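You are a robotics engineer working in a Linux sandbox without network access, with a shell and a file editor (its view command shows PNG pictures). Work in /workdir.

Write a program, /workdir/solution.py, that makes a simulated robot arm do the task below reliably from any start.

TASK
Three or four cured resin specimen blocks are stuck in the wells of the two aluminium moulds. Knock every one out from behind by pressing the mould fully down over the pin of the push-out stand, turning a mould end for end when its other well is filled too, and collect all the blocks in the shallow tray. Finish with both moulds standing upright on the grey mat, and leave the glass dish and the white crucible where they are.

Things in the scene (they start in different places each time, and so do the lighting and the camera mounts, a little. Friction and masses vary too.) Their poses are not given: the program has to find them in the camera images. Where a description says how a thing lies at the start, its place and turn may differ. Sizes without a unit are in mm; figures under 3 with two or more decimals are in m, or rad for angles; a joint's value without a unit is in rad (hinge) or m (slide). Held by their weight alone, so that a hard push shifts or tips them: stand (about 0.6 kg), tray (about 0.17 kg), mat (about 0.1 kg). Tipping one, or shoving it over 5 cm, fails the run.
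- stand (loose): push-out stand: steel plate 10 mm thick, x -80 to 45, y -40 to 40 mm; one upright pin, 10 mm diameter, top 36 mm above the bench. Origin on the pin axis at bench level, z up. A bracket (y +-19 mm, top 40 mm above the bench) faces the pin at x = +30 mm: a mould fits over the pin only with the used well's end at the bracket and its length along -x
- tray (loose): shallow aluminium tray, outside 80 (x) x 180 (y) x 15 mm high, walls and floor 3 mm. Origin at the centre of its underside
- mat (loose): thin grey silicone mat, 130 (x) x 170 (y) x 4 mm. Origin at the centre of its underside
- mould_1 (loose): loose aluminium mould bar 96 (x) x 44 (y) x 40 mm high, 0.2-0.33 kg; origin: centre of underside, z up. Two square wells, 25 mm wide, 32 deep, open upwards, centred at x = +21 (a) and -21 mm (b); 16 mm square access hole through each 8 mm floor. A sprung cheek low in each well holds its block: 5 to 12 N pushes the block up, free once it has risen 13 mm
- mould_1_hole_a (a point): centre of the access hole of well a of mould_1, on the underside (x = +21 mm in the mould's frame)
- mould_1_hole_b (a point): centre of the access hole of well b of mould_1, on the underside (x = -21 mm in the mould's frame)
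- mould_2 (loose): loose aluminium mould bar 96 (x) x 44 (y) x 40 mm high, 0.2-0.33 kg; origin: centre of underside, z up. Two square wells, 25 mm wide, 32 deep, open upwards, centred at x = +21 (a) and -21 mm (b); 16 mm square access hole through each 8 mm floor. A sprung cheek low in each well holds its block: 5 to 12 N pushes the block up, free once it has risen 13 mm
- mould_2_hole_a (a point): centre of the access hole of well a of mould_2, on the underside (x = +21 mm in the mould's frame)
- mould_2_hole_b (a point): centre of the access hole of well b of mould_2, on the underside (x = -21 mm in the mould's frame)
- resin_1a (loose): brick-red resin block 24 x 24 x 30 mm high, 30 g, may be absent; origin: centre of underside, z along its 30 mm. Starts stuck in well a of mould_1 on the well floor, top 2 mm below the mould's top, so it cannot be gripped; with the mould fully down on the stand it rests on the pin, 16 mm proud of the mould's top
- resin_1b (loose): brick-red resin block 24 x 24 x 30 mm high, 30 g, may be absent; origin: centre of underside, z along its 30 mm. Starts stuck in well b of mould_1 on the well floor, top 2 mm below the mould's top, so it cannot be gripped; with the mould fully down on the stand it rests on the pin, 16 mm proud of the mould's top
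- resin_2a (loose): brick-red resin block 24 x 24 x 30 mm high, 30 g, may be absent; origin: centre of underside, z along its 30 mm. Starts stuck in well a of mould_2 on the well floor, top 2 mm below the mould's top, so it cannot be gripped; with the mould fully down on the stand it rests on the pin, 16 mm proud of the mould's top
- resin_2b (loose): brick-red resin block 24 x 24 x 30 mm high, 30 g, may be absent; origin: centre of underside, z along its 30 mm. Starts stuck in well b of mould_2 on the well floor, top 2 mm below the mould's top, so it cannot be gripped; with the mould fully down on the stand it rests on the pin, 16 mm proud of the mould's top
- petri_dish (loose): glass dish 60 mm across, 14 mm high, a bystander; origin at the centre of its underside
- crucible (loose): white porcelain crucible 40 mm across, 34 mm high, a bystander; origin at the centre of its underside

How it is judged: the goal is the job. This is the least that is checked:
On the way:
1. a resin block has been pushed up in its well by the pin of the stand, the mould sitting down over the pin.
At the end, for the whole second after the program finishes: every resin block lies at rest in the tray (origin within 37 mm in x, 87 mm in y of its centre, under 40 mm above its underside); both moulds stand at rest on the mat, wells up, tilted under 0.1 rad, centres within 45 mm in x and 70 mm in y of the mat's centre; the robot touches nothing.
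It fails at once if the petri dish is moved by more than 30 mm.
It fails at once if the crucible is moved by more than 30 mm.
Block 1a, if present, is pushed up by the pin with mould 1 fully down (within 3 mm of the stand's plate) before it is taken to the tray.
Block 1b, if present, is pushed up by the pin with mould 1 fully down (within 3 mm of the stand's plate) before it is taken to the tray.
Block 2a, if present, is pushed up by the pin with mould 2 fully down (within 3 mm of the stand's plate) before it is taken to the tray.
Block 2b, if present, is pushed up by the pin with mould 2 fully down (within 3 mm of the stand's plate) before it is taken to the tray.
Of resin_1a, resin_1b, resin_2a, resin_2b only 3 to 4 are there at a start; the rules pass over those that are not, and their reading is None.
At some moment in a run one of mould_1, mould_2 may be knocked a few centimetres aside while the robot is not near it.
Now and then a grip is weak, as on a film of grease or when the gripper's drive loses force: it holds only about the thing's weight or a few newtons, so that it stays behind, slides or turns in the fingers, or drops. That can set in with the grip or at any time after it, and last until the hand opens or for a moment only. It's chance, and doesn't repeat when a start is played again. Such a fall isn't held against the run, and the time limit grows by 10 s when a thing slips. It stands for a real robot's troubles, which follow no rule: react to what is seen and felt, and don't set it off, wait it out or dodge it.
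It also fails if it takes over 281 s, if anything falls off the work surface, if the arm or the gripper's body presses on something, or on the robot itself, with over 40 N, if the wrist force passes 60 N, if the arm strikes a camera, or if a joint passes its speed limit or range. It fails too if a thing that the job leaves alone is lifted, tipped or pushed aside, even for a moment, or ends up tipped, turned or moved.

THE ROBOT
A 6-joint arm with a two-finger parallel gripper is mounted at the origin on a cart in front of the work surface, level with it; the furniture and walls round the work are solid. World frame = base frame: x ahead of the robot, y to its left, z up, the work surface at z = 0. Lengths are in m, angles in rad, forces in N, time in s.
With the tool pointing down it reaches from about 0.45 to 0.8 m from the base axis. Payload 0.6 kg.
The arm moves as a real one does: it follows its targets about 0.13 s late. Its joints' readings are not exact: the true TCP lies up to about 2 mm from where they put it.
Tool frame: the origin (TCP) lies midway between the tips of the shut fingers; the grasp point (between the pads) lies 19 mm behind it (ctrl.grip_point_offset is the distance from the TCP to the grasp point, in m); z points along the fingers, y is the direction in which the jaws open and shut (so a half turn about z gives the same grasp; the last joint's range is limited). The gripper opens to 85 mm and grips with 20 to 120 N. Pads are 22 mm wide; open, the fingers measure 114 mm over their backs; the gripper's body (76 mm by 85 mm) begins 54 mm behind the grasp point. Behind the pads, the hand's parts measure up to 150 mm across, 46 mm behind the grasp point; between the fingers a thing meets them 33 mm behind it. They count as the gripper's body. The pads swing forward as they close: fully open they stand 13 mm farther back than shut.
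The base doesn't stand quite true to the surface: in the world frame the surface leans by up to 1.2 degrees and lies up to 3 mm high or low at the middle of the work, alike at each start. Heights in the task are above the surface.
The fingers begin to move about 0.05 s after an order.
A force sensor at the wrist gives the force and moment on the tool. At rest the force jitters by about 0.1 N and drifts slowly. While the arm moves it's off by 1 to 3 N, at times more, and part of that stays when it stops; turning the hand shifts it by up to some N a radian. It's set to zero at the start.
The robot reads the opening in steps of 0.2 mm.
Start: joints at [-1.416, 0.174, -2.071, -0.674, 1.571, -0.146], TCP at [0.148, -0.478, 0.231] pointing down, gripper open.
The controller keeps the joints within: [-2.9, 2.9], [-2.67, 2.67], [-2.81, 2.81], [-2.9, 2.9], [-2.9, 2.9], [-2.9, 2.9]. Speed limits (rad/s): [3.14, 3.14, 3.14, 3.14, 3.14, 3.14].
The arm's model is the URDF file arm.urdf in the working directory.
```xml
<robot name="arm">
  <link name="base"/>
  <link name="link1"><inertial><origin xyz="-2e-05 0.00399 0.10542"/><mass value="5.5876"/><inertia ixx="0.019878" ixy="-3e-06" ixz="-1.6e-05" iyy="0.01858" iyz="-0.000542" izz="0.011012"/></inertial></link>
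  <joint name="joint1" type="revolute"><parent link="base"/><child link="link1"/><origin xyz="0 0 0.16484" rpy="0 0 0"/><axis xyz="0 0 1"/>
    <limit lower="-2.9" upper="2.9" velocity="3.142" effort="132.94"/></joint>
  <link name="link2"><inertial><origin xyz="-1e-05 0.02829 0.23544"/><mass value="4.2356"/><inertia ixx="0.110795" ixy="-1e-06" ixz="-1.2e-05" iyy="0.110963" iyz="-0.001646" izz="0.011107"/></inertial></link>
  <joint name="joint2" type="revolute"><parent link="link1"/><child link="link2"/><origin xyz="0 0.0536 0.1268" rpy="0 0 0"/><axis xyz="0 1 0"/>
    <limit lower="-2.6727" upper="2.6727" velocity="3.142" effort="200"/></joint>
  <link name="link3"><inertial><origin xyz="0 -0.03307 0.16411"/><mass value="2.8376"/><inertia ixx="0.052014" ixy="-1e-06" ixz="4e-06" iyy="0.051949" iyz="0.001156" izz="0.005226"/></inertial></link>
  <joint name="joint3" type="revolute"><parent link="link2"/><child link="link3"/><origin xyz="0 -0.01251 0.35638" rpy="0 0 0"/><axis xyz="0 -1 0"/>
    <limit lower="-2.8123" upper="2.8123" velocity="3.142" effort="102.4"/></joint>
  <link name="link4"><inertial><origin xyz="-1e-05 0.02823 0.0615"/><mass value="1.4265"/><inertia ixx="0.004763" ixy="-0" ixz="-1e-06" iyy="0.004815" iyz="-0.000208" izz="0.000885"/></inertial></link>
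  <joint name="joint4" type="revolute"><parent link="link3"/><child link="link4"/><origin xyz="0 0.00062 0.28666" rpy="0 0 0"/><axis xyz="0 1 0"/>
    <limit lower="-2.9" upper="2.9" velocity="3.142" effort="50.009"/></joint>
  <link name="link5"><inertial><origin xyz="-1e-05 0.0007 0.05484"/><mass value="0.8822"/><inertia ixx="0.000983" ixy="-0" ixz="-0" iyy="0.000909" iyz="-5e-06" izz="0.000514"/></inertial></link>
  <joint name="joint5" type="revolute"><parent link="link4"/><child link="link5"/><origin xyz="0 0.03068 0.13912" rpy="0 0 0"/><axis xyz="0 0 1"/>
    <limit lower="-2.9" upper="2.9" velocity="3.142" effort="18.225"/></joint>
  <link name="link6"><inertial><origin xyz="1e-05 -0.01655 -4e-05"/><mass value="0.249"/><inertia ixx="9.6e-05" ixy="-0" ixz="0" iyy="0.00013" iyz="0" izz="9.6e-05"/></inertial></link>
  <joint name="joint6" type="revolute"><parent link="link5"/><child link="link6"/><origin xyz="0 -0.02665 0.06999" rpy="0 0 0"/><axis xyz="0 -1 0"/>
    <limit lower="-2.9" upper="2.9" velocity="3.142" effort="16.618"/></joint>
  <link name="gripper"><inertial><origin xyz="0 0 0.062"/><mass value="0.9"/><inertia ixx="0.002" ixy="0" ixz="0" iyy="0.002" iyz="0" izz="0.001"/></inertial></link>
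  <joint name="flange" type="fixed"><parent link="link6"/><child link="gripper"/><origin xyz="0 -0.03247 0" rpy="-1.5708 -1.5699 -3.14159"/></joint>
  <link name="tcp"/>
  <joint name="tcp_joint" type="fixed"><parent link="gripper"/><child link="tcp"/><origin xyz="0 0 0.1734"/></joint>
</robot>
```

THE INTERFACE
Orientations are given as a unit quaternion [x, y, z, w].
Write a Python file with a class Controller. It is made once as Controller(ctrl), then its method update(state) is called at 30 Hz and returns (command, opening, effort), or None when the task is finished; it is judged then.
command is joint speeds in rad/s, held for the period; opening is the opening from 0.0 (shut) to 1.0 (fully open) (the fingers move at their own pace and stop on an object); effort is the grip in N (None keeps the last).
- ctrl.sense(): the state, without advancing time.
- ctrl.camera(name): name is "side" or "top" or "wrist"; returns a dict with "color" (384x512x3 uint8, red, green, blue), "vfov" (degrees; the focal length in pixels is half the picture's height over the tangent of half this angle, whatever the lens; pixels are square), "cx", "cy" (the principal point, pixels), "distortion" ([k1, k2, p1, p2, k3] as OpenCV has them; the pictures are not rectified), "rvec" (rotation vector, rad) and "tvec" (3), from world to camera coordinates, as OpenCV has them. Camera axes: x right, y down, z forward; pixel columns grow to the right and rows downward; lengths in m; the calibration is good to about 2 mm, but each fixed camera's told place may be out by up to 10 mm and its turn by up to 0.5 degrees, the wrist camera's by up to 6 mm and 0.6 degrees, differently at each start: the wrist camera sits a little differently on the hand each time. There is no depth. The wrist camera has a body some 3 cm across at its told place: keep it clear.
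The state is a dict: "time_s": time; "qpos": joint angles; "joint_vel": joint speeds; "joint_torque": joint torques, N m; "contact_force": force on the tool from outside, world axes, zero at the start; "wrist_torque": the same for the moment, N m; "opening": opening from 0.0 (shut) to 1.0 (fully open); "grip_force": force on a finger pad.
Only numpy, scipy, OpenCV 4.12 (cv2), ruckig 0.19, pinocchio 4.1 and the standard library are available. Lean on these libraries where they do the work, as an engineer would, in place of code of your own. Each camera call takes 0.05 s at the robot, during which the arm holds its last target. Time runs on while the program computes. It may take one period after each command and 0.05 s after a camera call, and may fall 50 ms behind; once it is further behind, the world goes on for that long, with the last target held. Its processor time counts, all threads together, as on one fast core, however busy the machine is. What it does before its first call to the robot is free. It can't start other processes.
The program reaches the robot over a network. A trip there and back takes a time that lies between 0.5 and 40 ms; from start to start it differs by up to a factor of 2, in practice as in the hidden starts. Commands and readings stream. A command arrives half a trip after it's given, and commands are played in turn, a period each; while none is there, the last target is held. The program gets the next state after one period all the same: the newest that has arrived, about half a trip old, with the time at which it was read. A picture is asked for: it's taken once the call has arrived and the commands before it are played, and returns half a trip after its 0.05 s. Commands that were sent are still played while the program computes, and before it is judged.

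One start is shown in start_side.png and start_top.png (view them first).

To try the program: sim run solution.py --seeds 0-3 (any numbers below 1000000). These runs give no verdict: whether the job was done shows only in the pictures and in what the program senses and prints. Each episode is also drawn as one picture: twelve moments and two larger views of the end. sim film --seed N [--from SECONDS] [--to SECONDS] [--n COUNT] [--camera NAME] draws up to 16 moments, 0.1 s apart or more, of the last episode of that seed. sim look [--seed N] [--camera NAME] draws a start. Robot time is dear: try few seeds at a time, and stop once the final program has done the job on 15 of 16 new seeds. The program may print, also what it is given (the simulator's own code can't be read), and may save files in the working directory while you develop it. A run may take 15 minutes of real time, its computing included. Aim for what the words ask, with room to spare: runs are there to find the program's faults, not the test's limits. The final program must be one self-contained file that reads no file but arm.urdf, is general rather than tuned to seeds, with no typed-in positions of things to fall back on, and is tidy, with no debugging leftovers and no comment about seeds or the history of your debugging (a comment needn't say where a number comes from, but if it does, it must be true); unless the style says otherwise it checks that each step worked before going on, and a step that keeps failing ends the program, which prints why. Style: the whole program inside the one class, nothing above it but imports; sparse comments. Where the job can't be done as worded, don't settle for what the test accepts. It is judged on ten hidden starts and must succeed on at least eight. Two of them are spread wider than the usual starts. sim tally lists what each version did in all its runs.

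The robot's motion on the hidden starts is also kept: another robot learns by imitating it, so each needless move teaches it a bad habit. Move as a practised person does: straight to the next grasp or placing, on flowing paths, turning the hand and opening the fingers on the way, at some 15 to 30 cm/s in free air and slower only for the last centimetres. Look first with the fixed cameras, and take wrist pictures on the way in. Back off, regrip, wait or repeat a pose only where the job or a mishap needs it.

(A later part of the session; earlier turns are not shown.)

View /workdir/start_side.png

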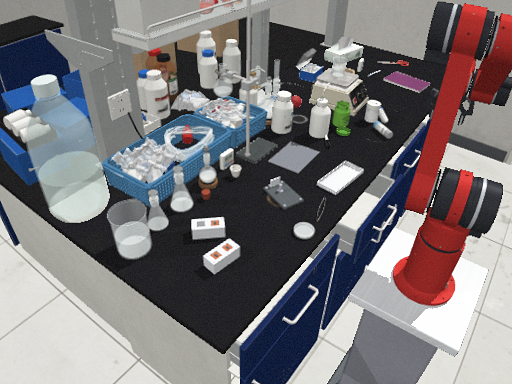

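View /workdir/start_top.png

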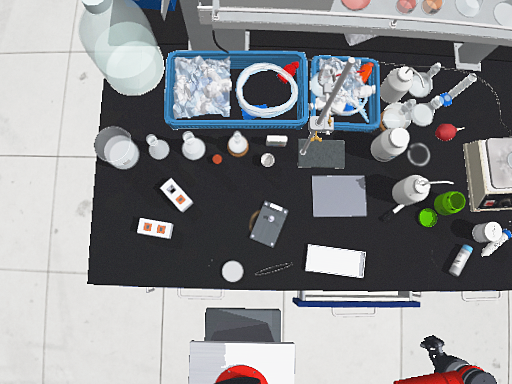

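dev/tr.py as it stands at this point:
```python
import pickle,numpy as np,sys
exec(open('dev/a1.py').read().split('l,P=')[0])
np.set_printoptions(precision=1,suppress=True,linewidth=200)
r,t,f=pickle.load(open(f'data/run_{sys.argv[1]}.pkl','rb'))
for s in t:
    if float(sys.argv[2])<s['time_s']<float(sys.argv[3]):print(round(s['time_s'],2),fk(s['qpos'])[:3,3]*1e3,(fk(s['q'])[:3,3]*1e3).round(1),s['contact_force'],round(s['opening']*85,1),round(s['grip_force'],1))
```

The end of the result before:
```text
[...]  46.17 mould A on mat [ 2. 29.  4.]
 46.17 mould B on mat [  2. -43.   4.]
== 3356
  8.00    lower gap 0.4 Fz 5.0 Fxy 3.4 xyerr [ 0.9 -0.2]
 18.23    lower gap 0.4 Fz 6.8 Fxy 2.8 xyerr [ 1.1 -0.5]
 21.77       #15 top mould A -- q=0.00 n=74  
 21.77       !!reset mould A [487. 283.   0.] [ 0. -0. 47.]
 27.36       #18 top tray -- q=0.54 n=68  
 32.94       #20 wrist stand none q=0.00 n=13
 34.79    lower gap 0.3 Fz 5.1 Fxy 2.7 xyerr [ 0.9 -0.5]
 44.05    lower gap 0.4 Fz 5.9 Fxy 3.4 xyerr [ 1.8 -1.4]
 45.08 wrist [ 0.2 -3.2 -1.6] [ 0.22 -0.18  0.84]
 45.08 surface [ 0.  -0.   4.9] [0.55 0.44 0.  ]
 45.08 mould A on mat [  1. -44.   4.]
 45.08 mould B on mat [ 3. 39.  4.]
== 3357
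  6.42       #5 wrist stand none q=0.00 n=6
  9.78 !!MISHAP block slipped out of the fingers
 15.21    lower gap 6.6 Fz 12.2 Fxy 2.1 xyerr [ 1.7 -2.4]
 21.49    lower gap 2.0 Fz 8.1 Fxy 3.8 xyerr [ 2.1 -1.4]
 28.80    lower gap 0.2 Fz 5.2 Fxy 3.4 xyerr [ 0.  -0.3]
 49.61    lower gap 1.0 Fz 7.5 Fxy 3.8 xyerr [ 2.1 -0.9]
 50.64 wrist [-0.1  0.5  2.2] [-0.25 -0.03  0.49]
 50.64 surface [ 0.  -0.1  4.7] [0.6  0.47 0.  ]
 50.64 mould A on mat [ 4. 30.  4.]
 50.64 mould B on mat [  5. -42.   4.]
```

```bash
cd /workdir && cat > dev/ends.py <<'E'
import cv2,numpy as np,sys,glob,os
out=[]
for s in sys.argv[1:]:
    im=cv2.imread(max(glob.glob(f'pics/film_*_{s}.png'),key=os.path.getmtime))
    a=cv2.resize(im[0:225,0:300],(600,450));t=np.hstack([a,im[675:1125]]);cv2.putText(t,s,(10,60),0,1.2,(0,255,255),2);out.append(t)
cv2.imwrite('m.png',np.vstack(out))
E
python dev/ends.py 50 51 52 53; sed -n '/^ *35.7/,/^ *41/p' data/log_3354.txt; python dev/tr.py 3354 38.3 39.4;  sed -n '/^ *8\./,/^ *17/p' data/log_3357.txt;python dev/tr.py 3357 14.5 15.4
```

View /workdir/m.png

```text
 35.71    lower gap 0.4 Fz 6.2 Fxy 2.3 xyerr [ 0.8 -0.4]
 35.71       #21 wrist mould A OK q=0.88 n=54 d=[-0.1  0.   0.1] dyaw=0.0 held [ -0.3  -0.1 -14.8][-0.   0.1 -0.1]
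 35.79       #21 wrist stand OK q=1.00 n=54 d=[0.1 0.1 0. ] dyaw=-0.0 
 35.86       #22 top mould B OK q=0.68 n=74 d=[ 0.  -0.1  0. ] dyaw=-0.1 
 35.86       #22 top tray OK q=0.86 n=68 d=[ 0.  -0.1 -0. ] dyaw=0.0 
 35.86       #22 top mat OK q=1.00 n=56 d=[ 0.  -0.1 -0. ] dyaw=-0.0 
 35.94 >> take_block mould A
 36.84    width 23.0 32.470298409461975
 37.17 >> drop_block
 39.17    lower gap 6.4 Fz 8.8 Fxy 3.4 xyerr [ 1.3 -1.7]
 39.21       #23 top mould B OK q=0.68 n=74 d=[ 0. -0.  0.] dyaw=-0.0 
 39.21       #23 top mat OK q=0.96 n=56 d=[ 0. -0. -0.] dyaw=-0.0 
 39.29 >> pick_mould mould A
 40.76       #24 wrist mould A OK q=0.92 n=62 d=[ 0.2 -0.2 -0. ] dyaw=-0.0 
 41.71    lower gap 1.3 Fz 1.4 Fxy 1.6 xyerr [-1.2 -0.3]
38.31 [ 494.4 -230.1   88.3] [ 485.4 -263.    86.6] [ 2.2 -0.9  0.6] 22.6 35.0
38.34 [ 492.5 -237.4   88.3] [ 483.6 -269.4   86.5] [0.2 1.7 1.2] 22.6 35.0
38.38 [ 490.6 -244.7   88.2] [ 481.7 -275.1   86.1] [-0.3  0.5  0.5] 22.6 35.0
38.41 [ 488.7 -252.    88.2] [ 479.8 -279.8   84.9] [-2.5  1.   0.8] 22.6 35.0
38.44 [ 486.7 -259.    88.3] [ 477.9 -283.7   82.7] [0.4 2.2 0.6] 22.6 35.0
38.48 [ 484.9 -265.7   88.2] [ 476.1 -286.8   79.4] [0.7 2.  0.7] 22.6 35.0
38.51 [ 483.1 -271.9   88. ] [ 474.5 -288.9   75.1] [ 0.8  1.6 -0.2] 22.6 35.0
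38.54 [ 481.4 -277.4   87.3] [ 473.3 -290.2   70.3] [0.5 0.5 1.7] 22.6 35.0
38.58 [ 479.7 -281.9   85.7] [ 472.6 -290.8   65.3] [ 0.6  0.1 -0.4] 22.6 35.0
38.61 [ 477.9 -285.6   83.1] [ 472.4 -291.    60.3] [-0.3 -1.7  0.4] 22.6 35.0
38.64 [ 476.2 -288.4   79.5] [ 472.4 -291.    55.3] [ 0.5 -0.7 -0.3] 22.6 35.0
38.67 [ 475.  -290.3   75.2] [ 472.4 -291.    50.4] [-0.5 -1.4 -0.1] 22.6 35.0
38.71 [ 474.2 -291.6   70.7] [ 472.4 -291.    45.6] [ 0.1 -1.1  0.4] 22.6 35.0
38.74 [ 473.6 -292.3   65.8] [ 472.4 -291.    41.6] [ 0.5 -1.3 -0.1] 22.6 35.0
38.77 [ 473.3 -292.6   60.8] [ 472.4 -291.    38.4] [ 0.6 -1.1  0.5] 22.6 35.0
38.81 [ 473.1 -292.6   55.7] [ 472.4 -291.    36.2] [0.  0.8 1. ] 22.6 35.0
38.84 [ 472.8 -292.4   50.7] [ 472.4 -291.    34.4] [-0.1  0.6  0.3] 22.6 35.0
38.88 [ 472.4 -292.2   46.2] [ 472.4 -291.    32.7] [0.1 0.7 1.5] 22.6 35.0
38.91 [ 472.  -291.8   42.2] [ 472.4 -291.    31. ] [ 0.6  0.4 -0.3] 22.6 35.0
38.94 [ 471.8 -291.6   39.1] [ 472.4 -291.    29.4] [-0.4  0.3 -0.5] 22.6 35.0
38.98 [ 471.8 -291.6   36.8] [ 472.4 -291.    27.7] [-0.1  1.3 -0.8] 22.6 35.0
39.01 [ 472.  -291.7   34.9] [ 472.4 -291.    26. ] [-0.5  0.4 -0.1] 22.6 35.0
39.04 [ 472.2 -291.8   33.2] [ 472.4 -291.    24.4] [-0.2  0.2 -0.3] 22.6 35.0
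39.08 [ 472.4 -291.9   31.6] [ 472.4 -291.    23. ] [-0.1  0.7  0.6] 22.6 35.0
39.11 [ 472.5 -292.    30. ] [ 472.4 -291.    22.1] [0.1 0.  0.6] 22.6 35.0
39.14 [ 472.6 -292.    28.3] [ 472.4 -291.    28.3] [-1.5  0.3  5.8] 22.6 36.3
39.17 [ 473.6 -292.8   28.2] [ 472.4 -291.    28.3] [-1.7  1.3  8.8] 22.6 35.9
39.21 [ 474.6 -293.4   28.1] [ 472.4 -291.    28.3] [-0.6  2.5 15.4] 22.6 36.7
39.29 [ 472.8 -292.2   27.3] [ 472.4 -291.    28.3] [ 0.8  1.2 -0.3] 30.9 0.0
39.33 [ 472.5 -291.8   27.4] [ 472.4 -291.    28.8] [ 0.4  1.2 -0.7] 34.4 0.0
39.36 [ 472.7 -292.    28.1] [ 472.4 -291.    29.9] [0.6 0.5 0.3] 35.0 0.0
39.39 [ 473.  -292.3   28.8] [ 472.4 -291.    32.2] [ 0.9 -0.3  1.2] 35.0 0.0
  8.21    lower gap 0.7 Fz 4.6 Fxy 3.0 xyerr [-0.  -0.4]
  8.21       #7 wrist mould B OK q=0.88 n=28 d=[-0. -0.  0.] dyaw=0.0 held [  0.1  -0.1 -15.7][ 0.1  0.6 -0. ]
  8.29       #7 wrist stand OK q=1.00 n=48 d=[0.1 0.2 0.1] dyaw=-0.0 
  8.36       #8 top mould A OK q=1.00 n=74 d=[-0.1 -0.1  0. ] dyaw=-0.0 
  8.36       #8 top tray OK q=1.00 n=68 d=[-0.1  0.1 -0.2] dyaw=0.1 
  8.36       #8 top mat OK q=1.00 n=56 d=[ 0.1 -0.1 -0.1] dyaw=0.0 
  8.44 >> take_block mould B
  9.31    width 23.0 33.25311541557312
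  9.64 >> drop_block
  9.78 !!MISHAP block slipped out of the fingers
  9.78 >> recover
 10.54       #9 wrist stand OK q=1.00 n=78 d=[ 0.1 -0.4 -0. ] dyaw=0.1 
 10.54       #9 wrist mould B OK q=0.80 n=83 d=[-0.2 -0.2  0.2] dyaw=0.1 
 10.54 >> take_block mould B
 12.18    lower gap 1.1 Fz 1.7 Fxy 1.9 xyerr [-0.5 -0.3]
 12.51    width 23.0 32.67277121543884
 12.84 >> drop_block
 15.21    lower gap 6.6 Fz 12.2 Fxy 2.1 xyerr [ 1.7 -2.4]
 15.24       #10 top mould A OK q=1.00 n=74 d=[-0. -0.  0.] dyaw=-0.0 
 15.24       #10 top mat OK q=1.00 n=56 d=[ 0.1 -0.1 -0.1] dyaw=0.0 
 15.32 >> pick_mould mould B
 17.26       #11 wrist mould B OK q=0.95 n=87 d=[-0.8 -0.   0. ] dyaw=-0.2 
14.51 [ 489.4 -305.4   88.5] [ 489.4 -324.8   77.8] [ 0.  -3.3  0.5] 22.6 35.2
14.54 [ 489.3 -311.3   87.8] [ 489.3 -326.4   73. ] [-0.3 -3.3  2.4] 22.6 35.2
14.57 [ 489.2 -316.4   86.4] [ 489.3 -327.3   68. ] [-1.2 -3.3  1.3] 22.6 35.2
14.61 [ 489.1 -320.4   83.8] [ 489.3 -327.7   63. ] [-0.8 -3.8  1.3] 22.6 35.2
14.64 [ 488.9 -323.3   80. ] [ 489.3 -327.8   58. ] [-0.2 -3.   0.7] 22.6 35.2
14.68 [ 488.5 -325.2   75.4] [ 489.3 -327.8   53. ] [-0.6 -3.2  0.3] 22.6 35.2
14.71 [ 488.2 -326.4   70.4] [ 489.3 -327.8   48. ] [-1.7 -3.6 -0.7] 22.6 35.2
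14.74 [ 487.9 -327.    65.3] [ 489.3 -327.8   43.4] [-0.8 -3.7  0.2] 22.6 35.2
14.78 [ 487.8 -327.3   60.1] [ 489.3 -327.8   39.5] [-1.3 -3.4  0.9] 22.6 35.2
14.81 [ 487.8 -327.4   55. ] [ 489.3 -327.8   36.6] [-0.8 -3.3 -0. ] 22.6 35.2
14.84 [ 487.7 -327.4   50.1] [ 489.3 -327.8   34.4] [-0.4 -2.9  0.3] 22.6 35.2
14.88 [ 487.5 -327.3   45.3] [ 489.3 -327.8   32.7] [-1.8 -1.9 -0.9] 22.6 35.2
14.91 [ 487.3 -327.1   40.9] [ 489.3 -327.8   31. ] [-1.7 -2.8  0.3] 22.6 35.2
14.94 [ 487.1 -326.9   37.2] [ 489.3 -327.8   29.4] [-1.7 -2.7 -0.8] 22.6 35.2
14.97 [ 487.1 -326.9   34.5] [ 489.3 -327.8   27.7] [-1.  -1.6 -0.1] 22.6 35.2
15.01 [ 487.4 -327.1   32.6] [ 489.3 -327.8   26. ] [-1.1 -1.7 -0.8] 22.6 35.2
15.04 [ 487.9 -327.6   31.4] [ 489.3 -327.8   24.4] [-0.6 -2.4  0.3] 22.6 35.2
15.07 [ 488.4 -328.1   30.2] [ 489.3 -327.8   22.7] [-0.1 -2.6  0.5] 22.6 35.2
15.11 [ 488.8 -328.5   29. ] [ 489.3 -327.8   21.4] [-0.2 -2.3  1.2] 22.6 35.2
15.14 [ 489.  -328.6   27.6] [ 489.3 -327.8   20.7] [-0.3 -2.8  0.8] 22.6 35.2
15.18 [ 489.8 -329.3   27.2] [ 489.3 -327.8   27.2] [-1.9 -0.6  9.3] 22.6 36.2
15.21 [ 491.  -330.2   27.1] [ 489.3 -327.8   27.2] [-2.1 -0.8 12.2] 22.6 36.5
15.24 [ 491.5 -330.7   27.1] [ 489.3 -327.8   27.2] [-2.6  0.  15. ] 22.6 36.8
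15.32 [ 489.3 -329.    25.8] [ 489.3 -327.8   27.2] [-1.4 -2.   0.2] 30.9 0.0
15.36 [ 488.9 -328.4   25.7] [ 489.3 -327.8   27.6] [-1.3 -1.2 -0.4] 34.4 0.0
15.39 [ 489.2 -328.5   26.4] [ 489.3 -327.8   28.8] [-0.6 -2.   0.7] 35.0 0.0
```

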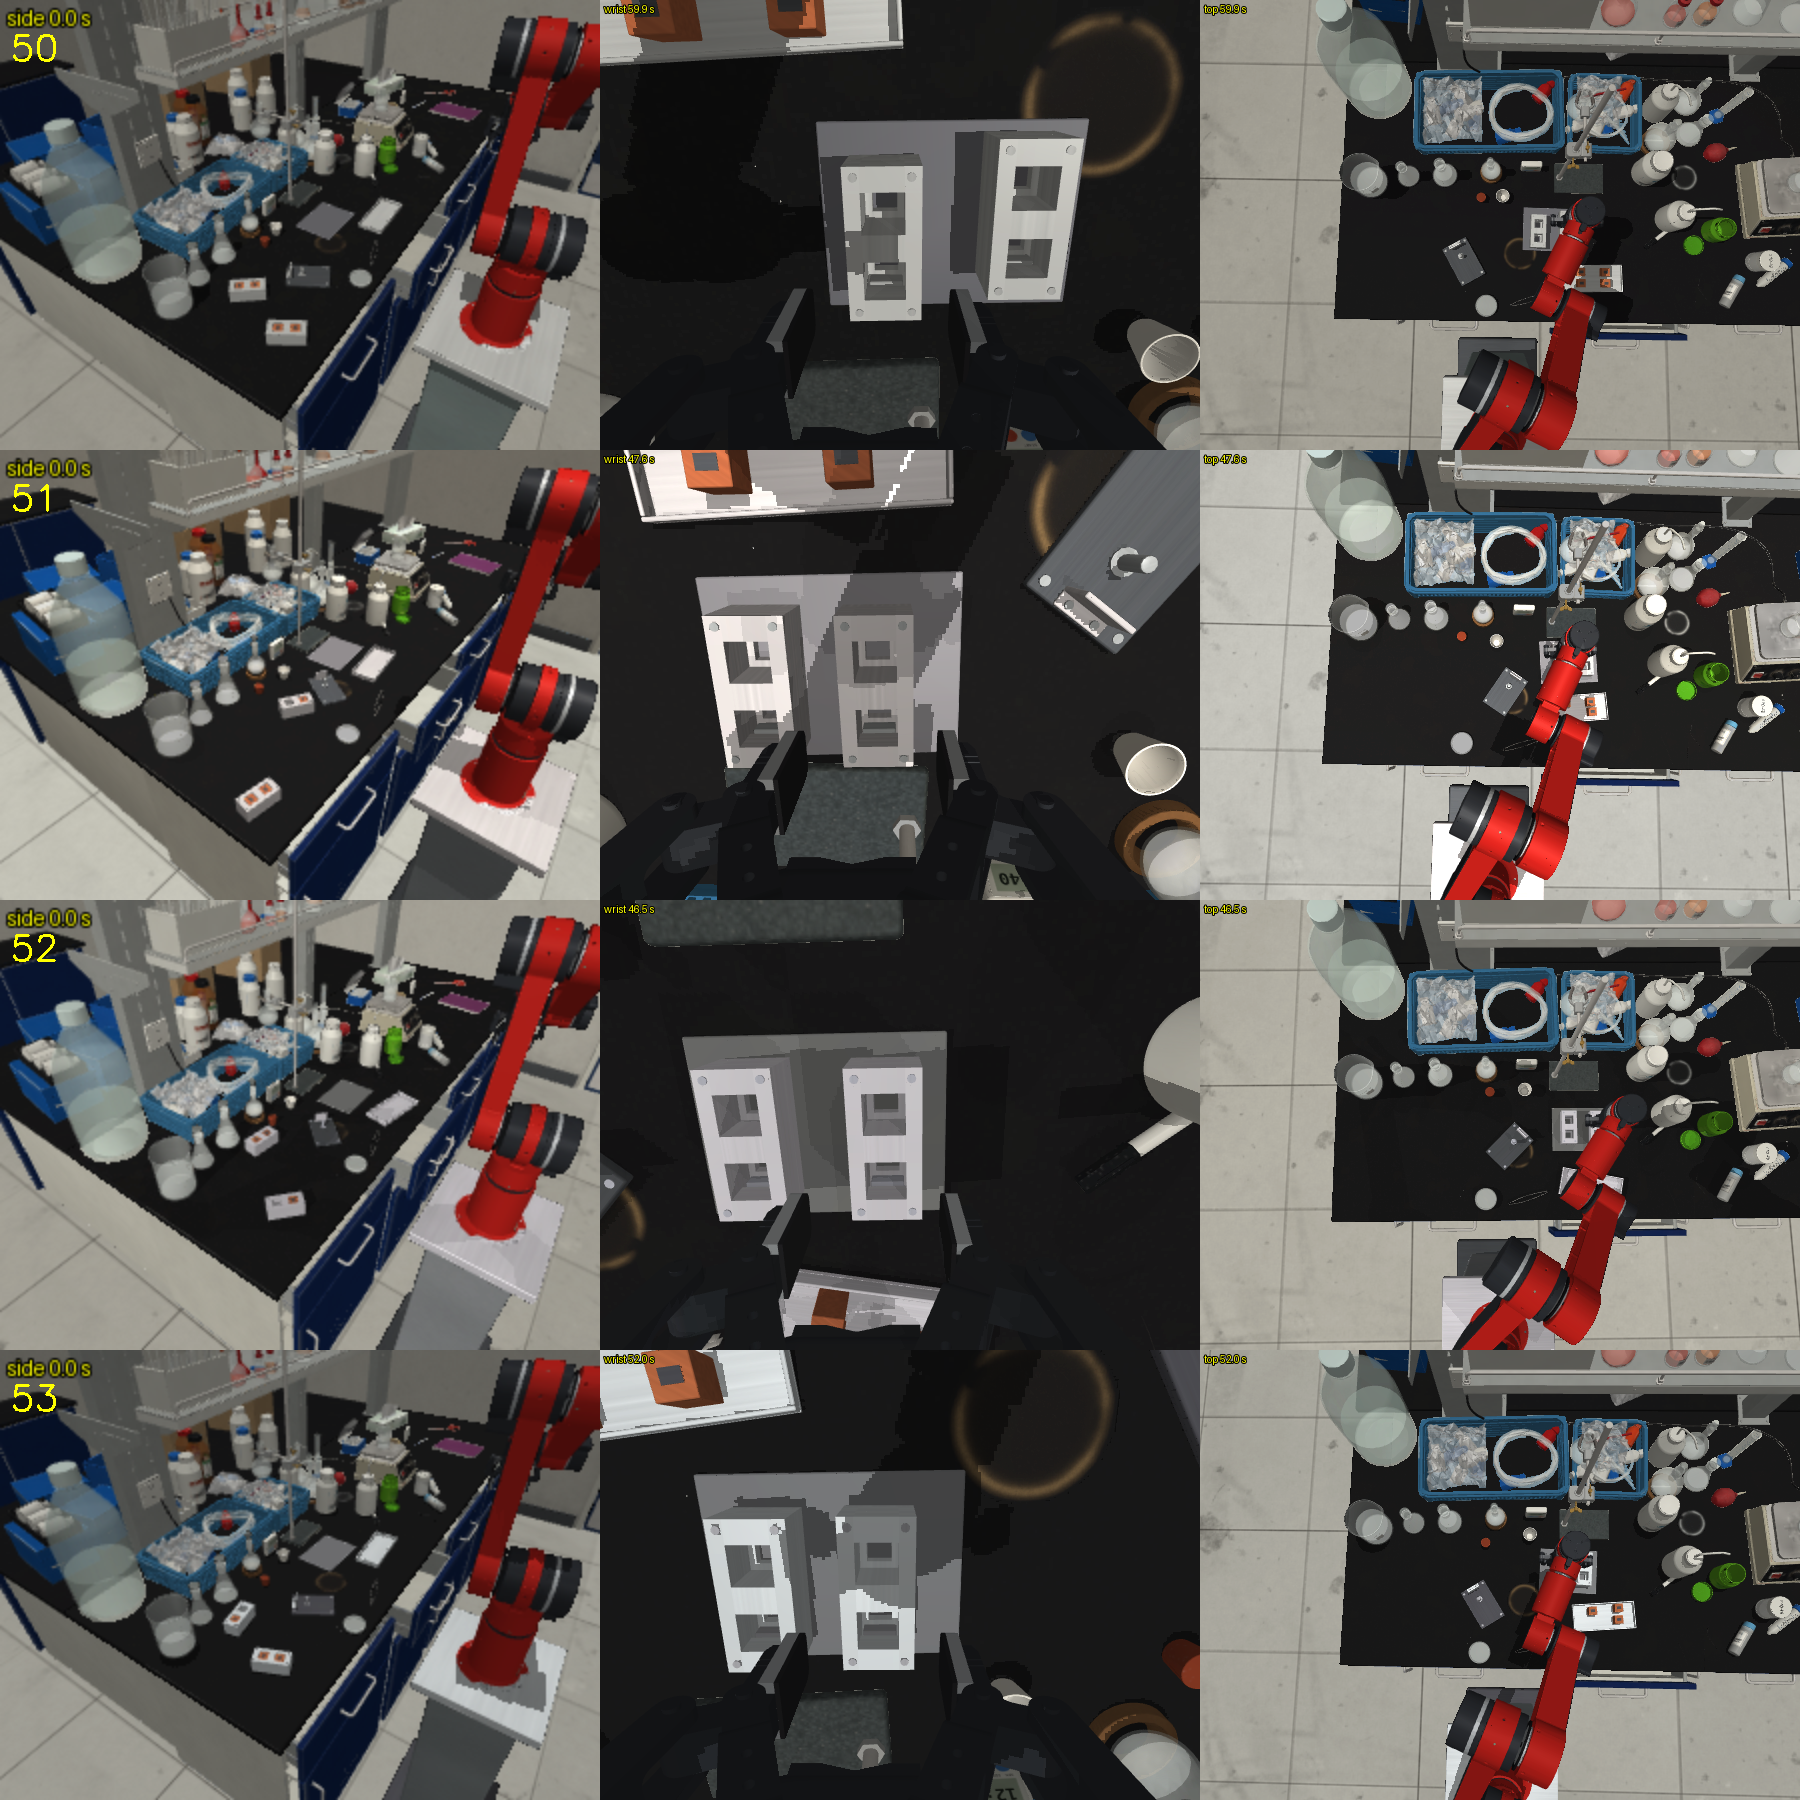

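```bash
cd /workdir && for t in 3352 3354 3356 3357; do echo $t; grep -A1 '>> drop_block' data/log_$t.txt | grep lower; done; python dev/tr.py 3354 36.2 37.6; python dev/tr.py 3357 12.1 13.1
```

```text
3352
 12.08    lower gap 0.8 Fz 1.5 Fxy 2.2 xyerr [-0.5  0.1]
 23.29    lower gap 0.8 Fz 2.6 Fxy 1.9 xyerr [-0.4 -0.2]
 40.08    lower gap 0.9 Fz 2.6 Fxy 1.9 xyerr [-0.6 -0.2]
 51.26    lower gap 0.9 Fz 1.9 Fxy 2.4 xyerr [-0.5 -0.4]
3354
 11.62    lower gap 0.8 Fz 2.2 Fxy 4.7 xyerr [-0.5 -0.4]
 29.05    lower gap 0.8 Fz 2.3 Fxy 3.9 xyerr [-0.3 -0.4]
 39.17    lower gap 6.4 Fz 8.8 Fxy 3.4 xyerr [ 1.3 -1.7]
3356
 11.27    lower gap 1.0 Fz 1.0 Fxy 2.2 xyerr [-0.1 -0.7]
 21.74    lower gap 1.0 Fz 1.9 Fxy 4.1 xyerr [-0.3 -0.6]
 38.37    lower gap 1.0 Fz 2.6 Fxy 4.0 xyerr [-0.2 -0.6]
3357
 15.21    lower gap 6.6 Fz 12.2 Fxy 2.1 xyerr [ 1.7 -2.4]
 32.43    lower gap 0.9 Fz 2.0 Fxy 2.1 xyerr [-0.5 -0.3]
 43.52    lower gap 1.1 Fz 1.4 Fxy 2.5 xyerr [-0.4  0. ]
36.21 [528.1 -41.3  29.7] [541.1 -48.9  49.1] [-1.1  2.2  0.2] 54.7 0.0
36.24 [530.5 -42.7  33.4] [543.1 -50.2  52.3] [-1.3  1.8  1.2] 54.7 0.0
36.27 [533.4 -44.3  37.6] [544.5 -51.   54.4] [-0.8  1.7 -0.2] 54.7 0.0
36.31 [536.3 -46.   41.9] [545.3 -51.5  55.5] [-0.2  1.1 -0.3] 54.7 0.0
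36.34 [539.2 -47.6  46.2] [545.6 -51.7  55.9] [-0.1  0.2  1. ] 54.7 0.0
36.38 [541.7 -49.1  49.9] [545.6 -51.7  56. ] [ 0.  -0.6  0.6] 54.7 0.0
36.41 [543.7 -50.2  52.9] [545.6 -51.7  56. ] [ 0.2 -0.2  1.4] 54.7 0.0
36.44 [545.  -51.   54.9] [545.6 -51.7  56. ] [ 0.5 -0.8  2.2] 54.7 0.0
36.48 [545.5 -51.4  55.8] [545.6 -51.7  56. ] [-0.1 -0.2  1.4] 54.7 0.0
36.51 [545.4 -51.6  55.9] [545.6 -51.7  56. ] [ 0.4 -0.   1. ] 53.4 0.0
36.54 [545.1 -51.5  55.6] [545.6 -51.7  56. ] [-0.1 -0.   0.3] 48.8 0.0
36.58 [544.7 -51.5  55.3] [545.6 -51.7  56. ] [-0.2  0.2  0. ] 44.0 0.0
36.61 [544.5 -51.5  55.1] [545.6 -51.7  56. ] [-0.2  0.3  0. ] 39.0 0.0
36.64 [544.6 -51.5  55.2] [545.6 -51.7  56. ] [-0.4  0.1 -0.1] 34.1 0.0
36.67 [544.8 -51.5  55.3] [545.6 -51.7  56. ] [-0.1  0.3  0.1] 29.1 0.0
36.71 [545.  -51.6  55.4] [545.6 -51.7  56. ] [-0.1  0.6  1.1] 24.1 0.3
36.74 [545.2 -51.7  55.7] [545.6 -51.7  56. ] [0.1 0.3 0.5] 23.0 32.4
36.77 [545.2 -51.7  55.6] [545.6 -51.7  56. ] [0.5 0.5 0.9] 23.0 32.5
36.81 [545.2 -51.7  55.6] [545.6 -51.7  56. ] [0.  0.6 0.1] 23.0 32.5
36.84 [545.2 -51.7  55.6] [545.6 -51.7  56. ] [0.1 0.4 0.2] 23.0 32.5
36.88 [545.2 -51.7  55.6] [545.6 -51.7  56.5] [-0.2  0.5  0.4] 23.0 32.5
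36.91 [545.3 -51.7  55.6] [545.6 -51.7  57.6] [-0.   0.6  0.2] 23.0 32.5
36.94 [545.2 -51.7  55.6] [545.6 -51.7  59.5] [ 0.2  0.3 -0.1] 23.0 32.5
36.98 [545.1 -51.8  55.7] [545.6 -51.7  61.8] [ 0.1  0.4 -0.2] 23.0 32.5
37.01 [544.9 -51.8  56. ] [545.6 -51.7  64.1] [ 0.2  0.7 -0.3] 23.0 32.4
37.04 [544.7 -51.7  56.8] [545.6 -51.7  66.4] [-0.3  0.9 -0.6] 23.0 32.4
37.08 [544.6 -51.7  58.2] [545.6 -51.7  68.8] [ 0.2  0.6 -1.3] 23.0 32.4
37.11 [544.8 -51.8  60.2] [545.6 -51.7  71.2] [-0.   0.9 -0.5] 23.0 32.4
37.14 [545.1 -51.8  62.7] [545.6 -51.7  73.9] [-0.1  0.1  0.2] 23.0 32.4
37.17 [545.4 -51.9  65.2] [545.6 -51.7  77. ] [-0.4  0.5  0.7] 23.0 32.4
37.21 [545.6 -51.9  67.7] [545.3 -52.   80.2] [-0.8  0.7  0.3] 23.0 32.4
37.24 [545.6 -51.9  70.2] [544.6 -52.7  83. ] [-0.  -0.1 -0.3] 23.0 32.4
37.27 [545.5 -51.9  72.9] [543.3 -54.1  85. ] [-0.1  0.6 -0.1] 23.0 32.4
37.31 [545.5 -52.   75.8] [541.7 -56.3  86.1] [ 0.4  0.7 -0.1] 23.0 32.4
37.34 [545.4 -52.3  78.9] [539.8 -59.4  86.5] [ 0.1 -0.1 -0.6] 23.0 32.4
37.38 [545.6 -53.   82.2] [537.9 -63.4  86.6] [ 1.4  1.3 -0.3] 23.0 32.4
37.41 [545.3 -54.3  85.1] [536.  -68.3  86.6] [1.6 1.5 0.3] 23.0 32.4
37.44 [544.4 -56.3  87.1] [534.2 -74.1  86.6] [1.4 2.  1. ] 23.0 32.4
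37.48 [542.6 -58.9  87.9] [532.3 -80.6  86.6] [-0.1  2.3  1. ] 23.0 32.4
37.51 [540.3 -62.2  87.9] [530.4 -87.5  86.6] [-1.5  2.9 -0.1] 23.6 13.1
37.54 [538.  -66.4  87.6] [528.6 -94.8  86.6] [-1.8  2.6 -1.3] 23.8 4.5
37.58 [535.9 -71.5  87.4] [ 526.7 -102.1   86.6] [-0.4  1.9 -1.8] 23.8 2.5
12.11 [512.5  72.2  62.5] [512.4  72.4  57.7] [ 0.6 -2.2 -0.2] 50.1 0.0
12.14 [512.2  72.2  60.4] [512.4  72.4  57.7] [ 0.8 -1.9 -0.6] 50.1 0.0
12.18 [511.9  72.2  58.8] [512.4  72.4  57.7] [-0.  -2.6 -0.9] 50.1 0.0
12.21 [511.9  72.2  57.9] [512.4  72.4  57.7] [-0.4 -3.3 -0.4] 50.1 0.0
12.24 [512.1  72.2  57.7] [512.4  72.4  57.7] [-0.2 -3.  -0.4] 48.6 0.0
12.28 [512.5  72.2  57.9] [512.4  72.4  57.7] [ 0.1 -2.9 -0. ] 44.2 0.0
12.31 [512.7  72.2  58.1] [512.4  72.4  57.7] [ 0.  -2.7  0.3] 39.2 0.0
12.34 [512.8  72.2  58.1] [512.4  72.4  57.7] [-0.1 -2.3  0.3] 34.2 0.0
12.38 [512.8  72.2  58.1] [512.4  72.4  57.7] [ 0.1 -2.6  0.2] 29.3 0.0
12.41 [512.8  72.2  58.1] [512.4  72.4  57.7] [ 0.1 -2.2  0.1] 24.3 0.0
12.44 [512.9  72.2  58.3] [512.4  72.4  57.7] [-0.  -2.3  0. ] 23.0 32.6
12.47 [512.9  72.3  58.2] [512.4  72.4  57.7] [ 0.2 -2.5  0.7] 23.0 32.6
12.51 [512.9  72.2  58.3] [512.4  72.4  57.7] [ 0.2 -2.6  0.7] 23.0 32.7
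12.54 [512.9  72.2  58.3] [512.4  72.4  58.1] [-0.  -2.4  0.4] 23.0 32.7
12.57 [512.9  72.2  58.2] [512.4  72.4  59.3] [-0.  -2.5  0.8] 23.0 32.7
12.61 [512.9  72.2  58.2] [512.4  72.4  61.2] [-0.1 -2.7  0.5] 23.0 32.7
12.64 [512.9  72.2  58.2] [512.4  72.4  63.5] [ 0.1 -2.6  0.8] 23.0 32.7
12.68 [512.7  72.2  58.3] [512.4  72.4  65.8] [ 0.3 -2.6 -0.2] 23.0 32.6
12.71 [512.1  72.2  58.6] [512.4  72.4  68.1] [ 0.4 -2.5 -0.8] 23.0 32.6
12.74 [511.7  72.2  59.7] [512.4  72.4  70.5] [ 0.4 -2.1 -1.5] 23.0 32.6
12.78 [511.7  72.2  61.6] [512.4  72.4  72.9] [-0.  -2.4 -0.6] 23.0 32.6
12.81 [511.9  72.2  63.9] [512.4  72.4  75.6] [-1.1 -2.5 -0. ] 23.0 32.6
12.84 [512.   72.2  66.4] [512.4  72.4  78.8] [-0.3 -1.9  1.5] 23.0 32.6
12.88 [512.   72.2  68.9] [512.4  72.1  82. ] [-0.8 -1.3  0.6] 23.0 32.6
12.91 [511.7  72.1  71.2] [512.4  71.4  85. ] [-0.4 -2.6  0.3] 23.0 32.6
12.94 [511.6  72.1  73.8] [512.3  70.   87.3] [-0.6 -2.3 -0.3] 23.0 32.6
12.97 [511.5  72.1  76.8] [512.2  67.8  88.6] [-0.1 -2.6 -0.4] 23.0 32.6
13.01 [511.8  72.   80. ] [512.   64.7  89.1] [ 0.4 -2.5  0.5] 23.0 32.6
13.04 [512.2  71.4  83.3] [511.8  60.7  89.2] [-0.9 -3.2  1.7] 23.0 32.6
13.07 [512.7  70.2  86.1] [511.5  55.8  89.2] [ 0.  -2.5  1.3] 23.0 32.6
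```

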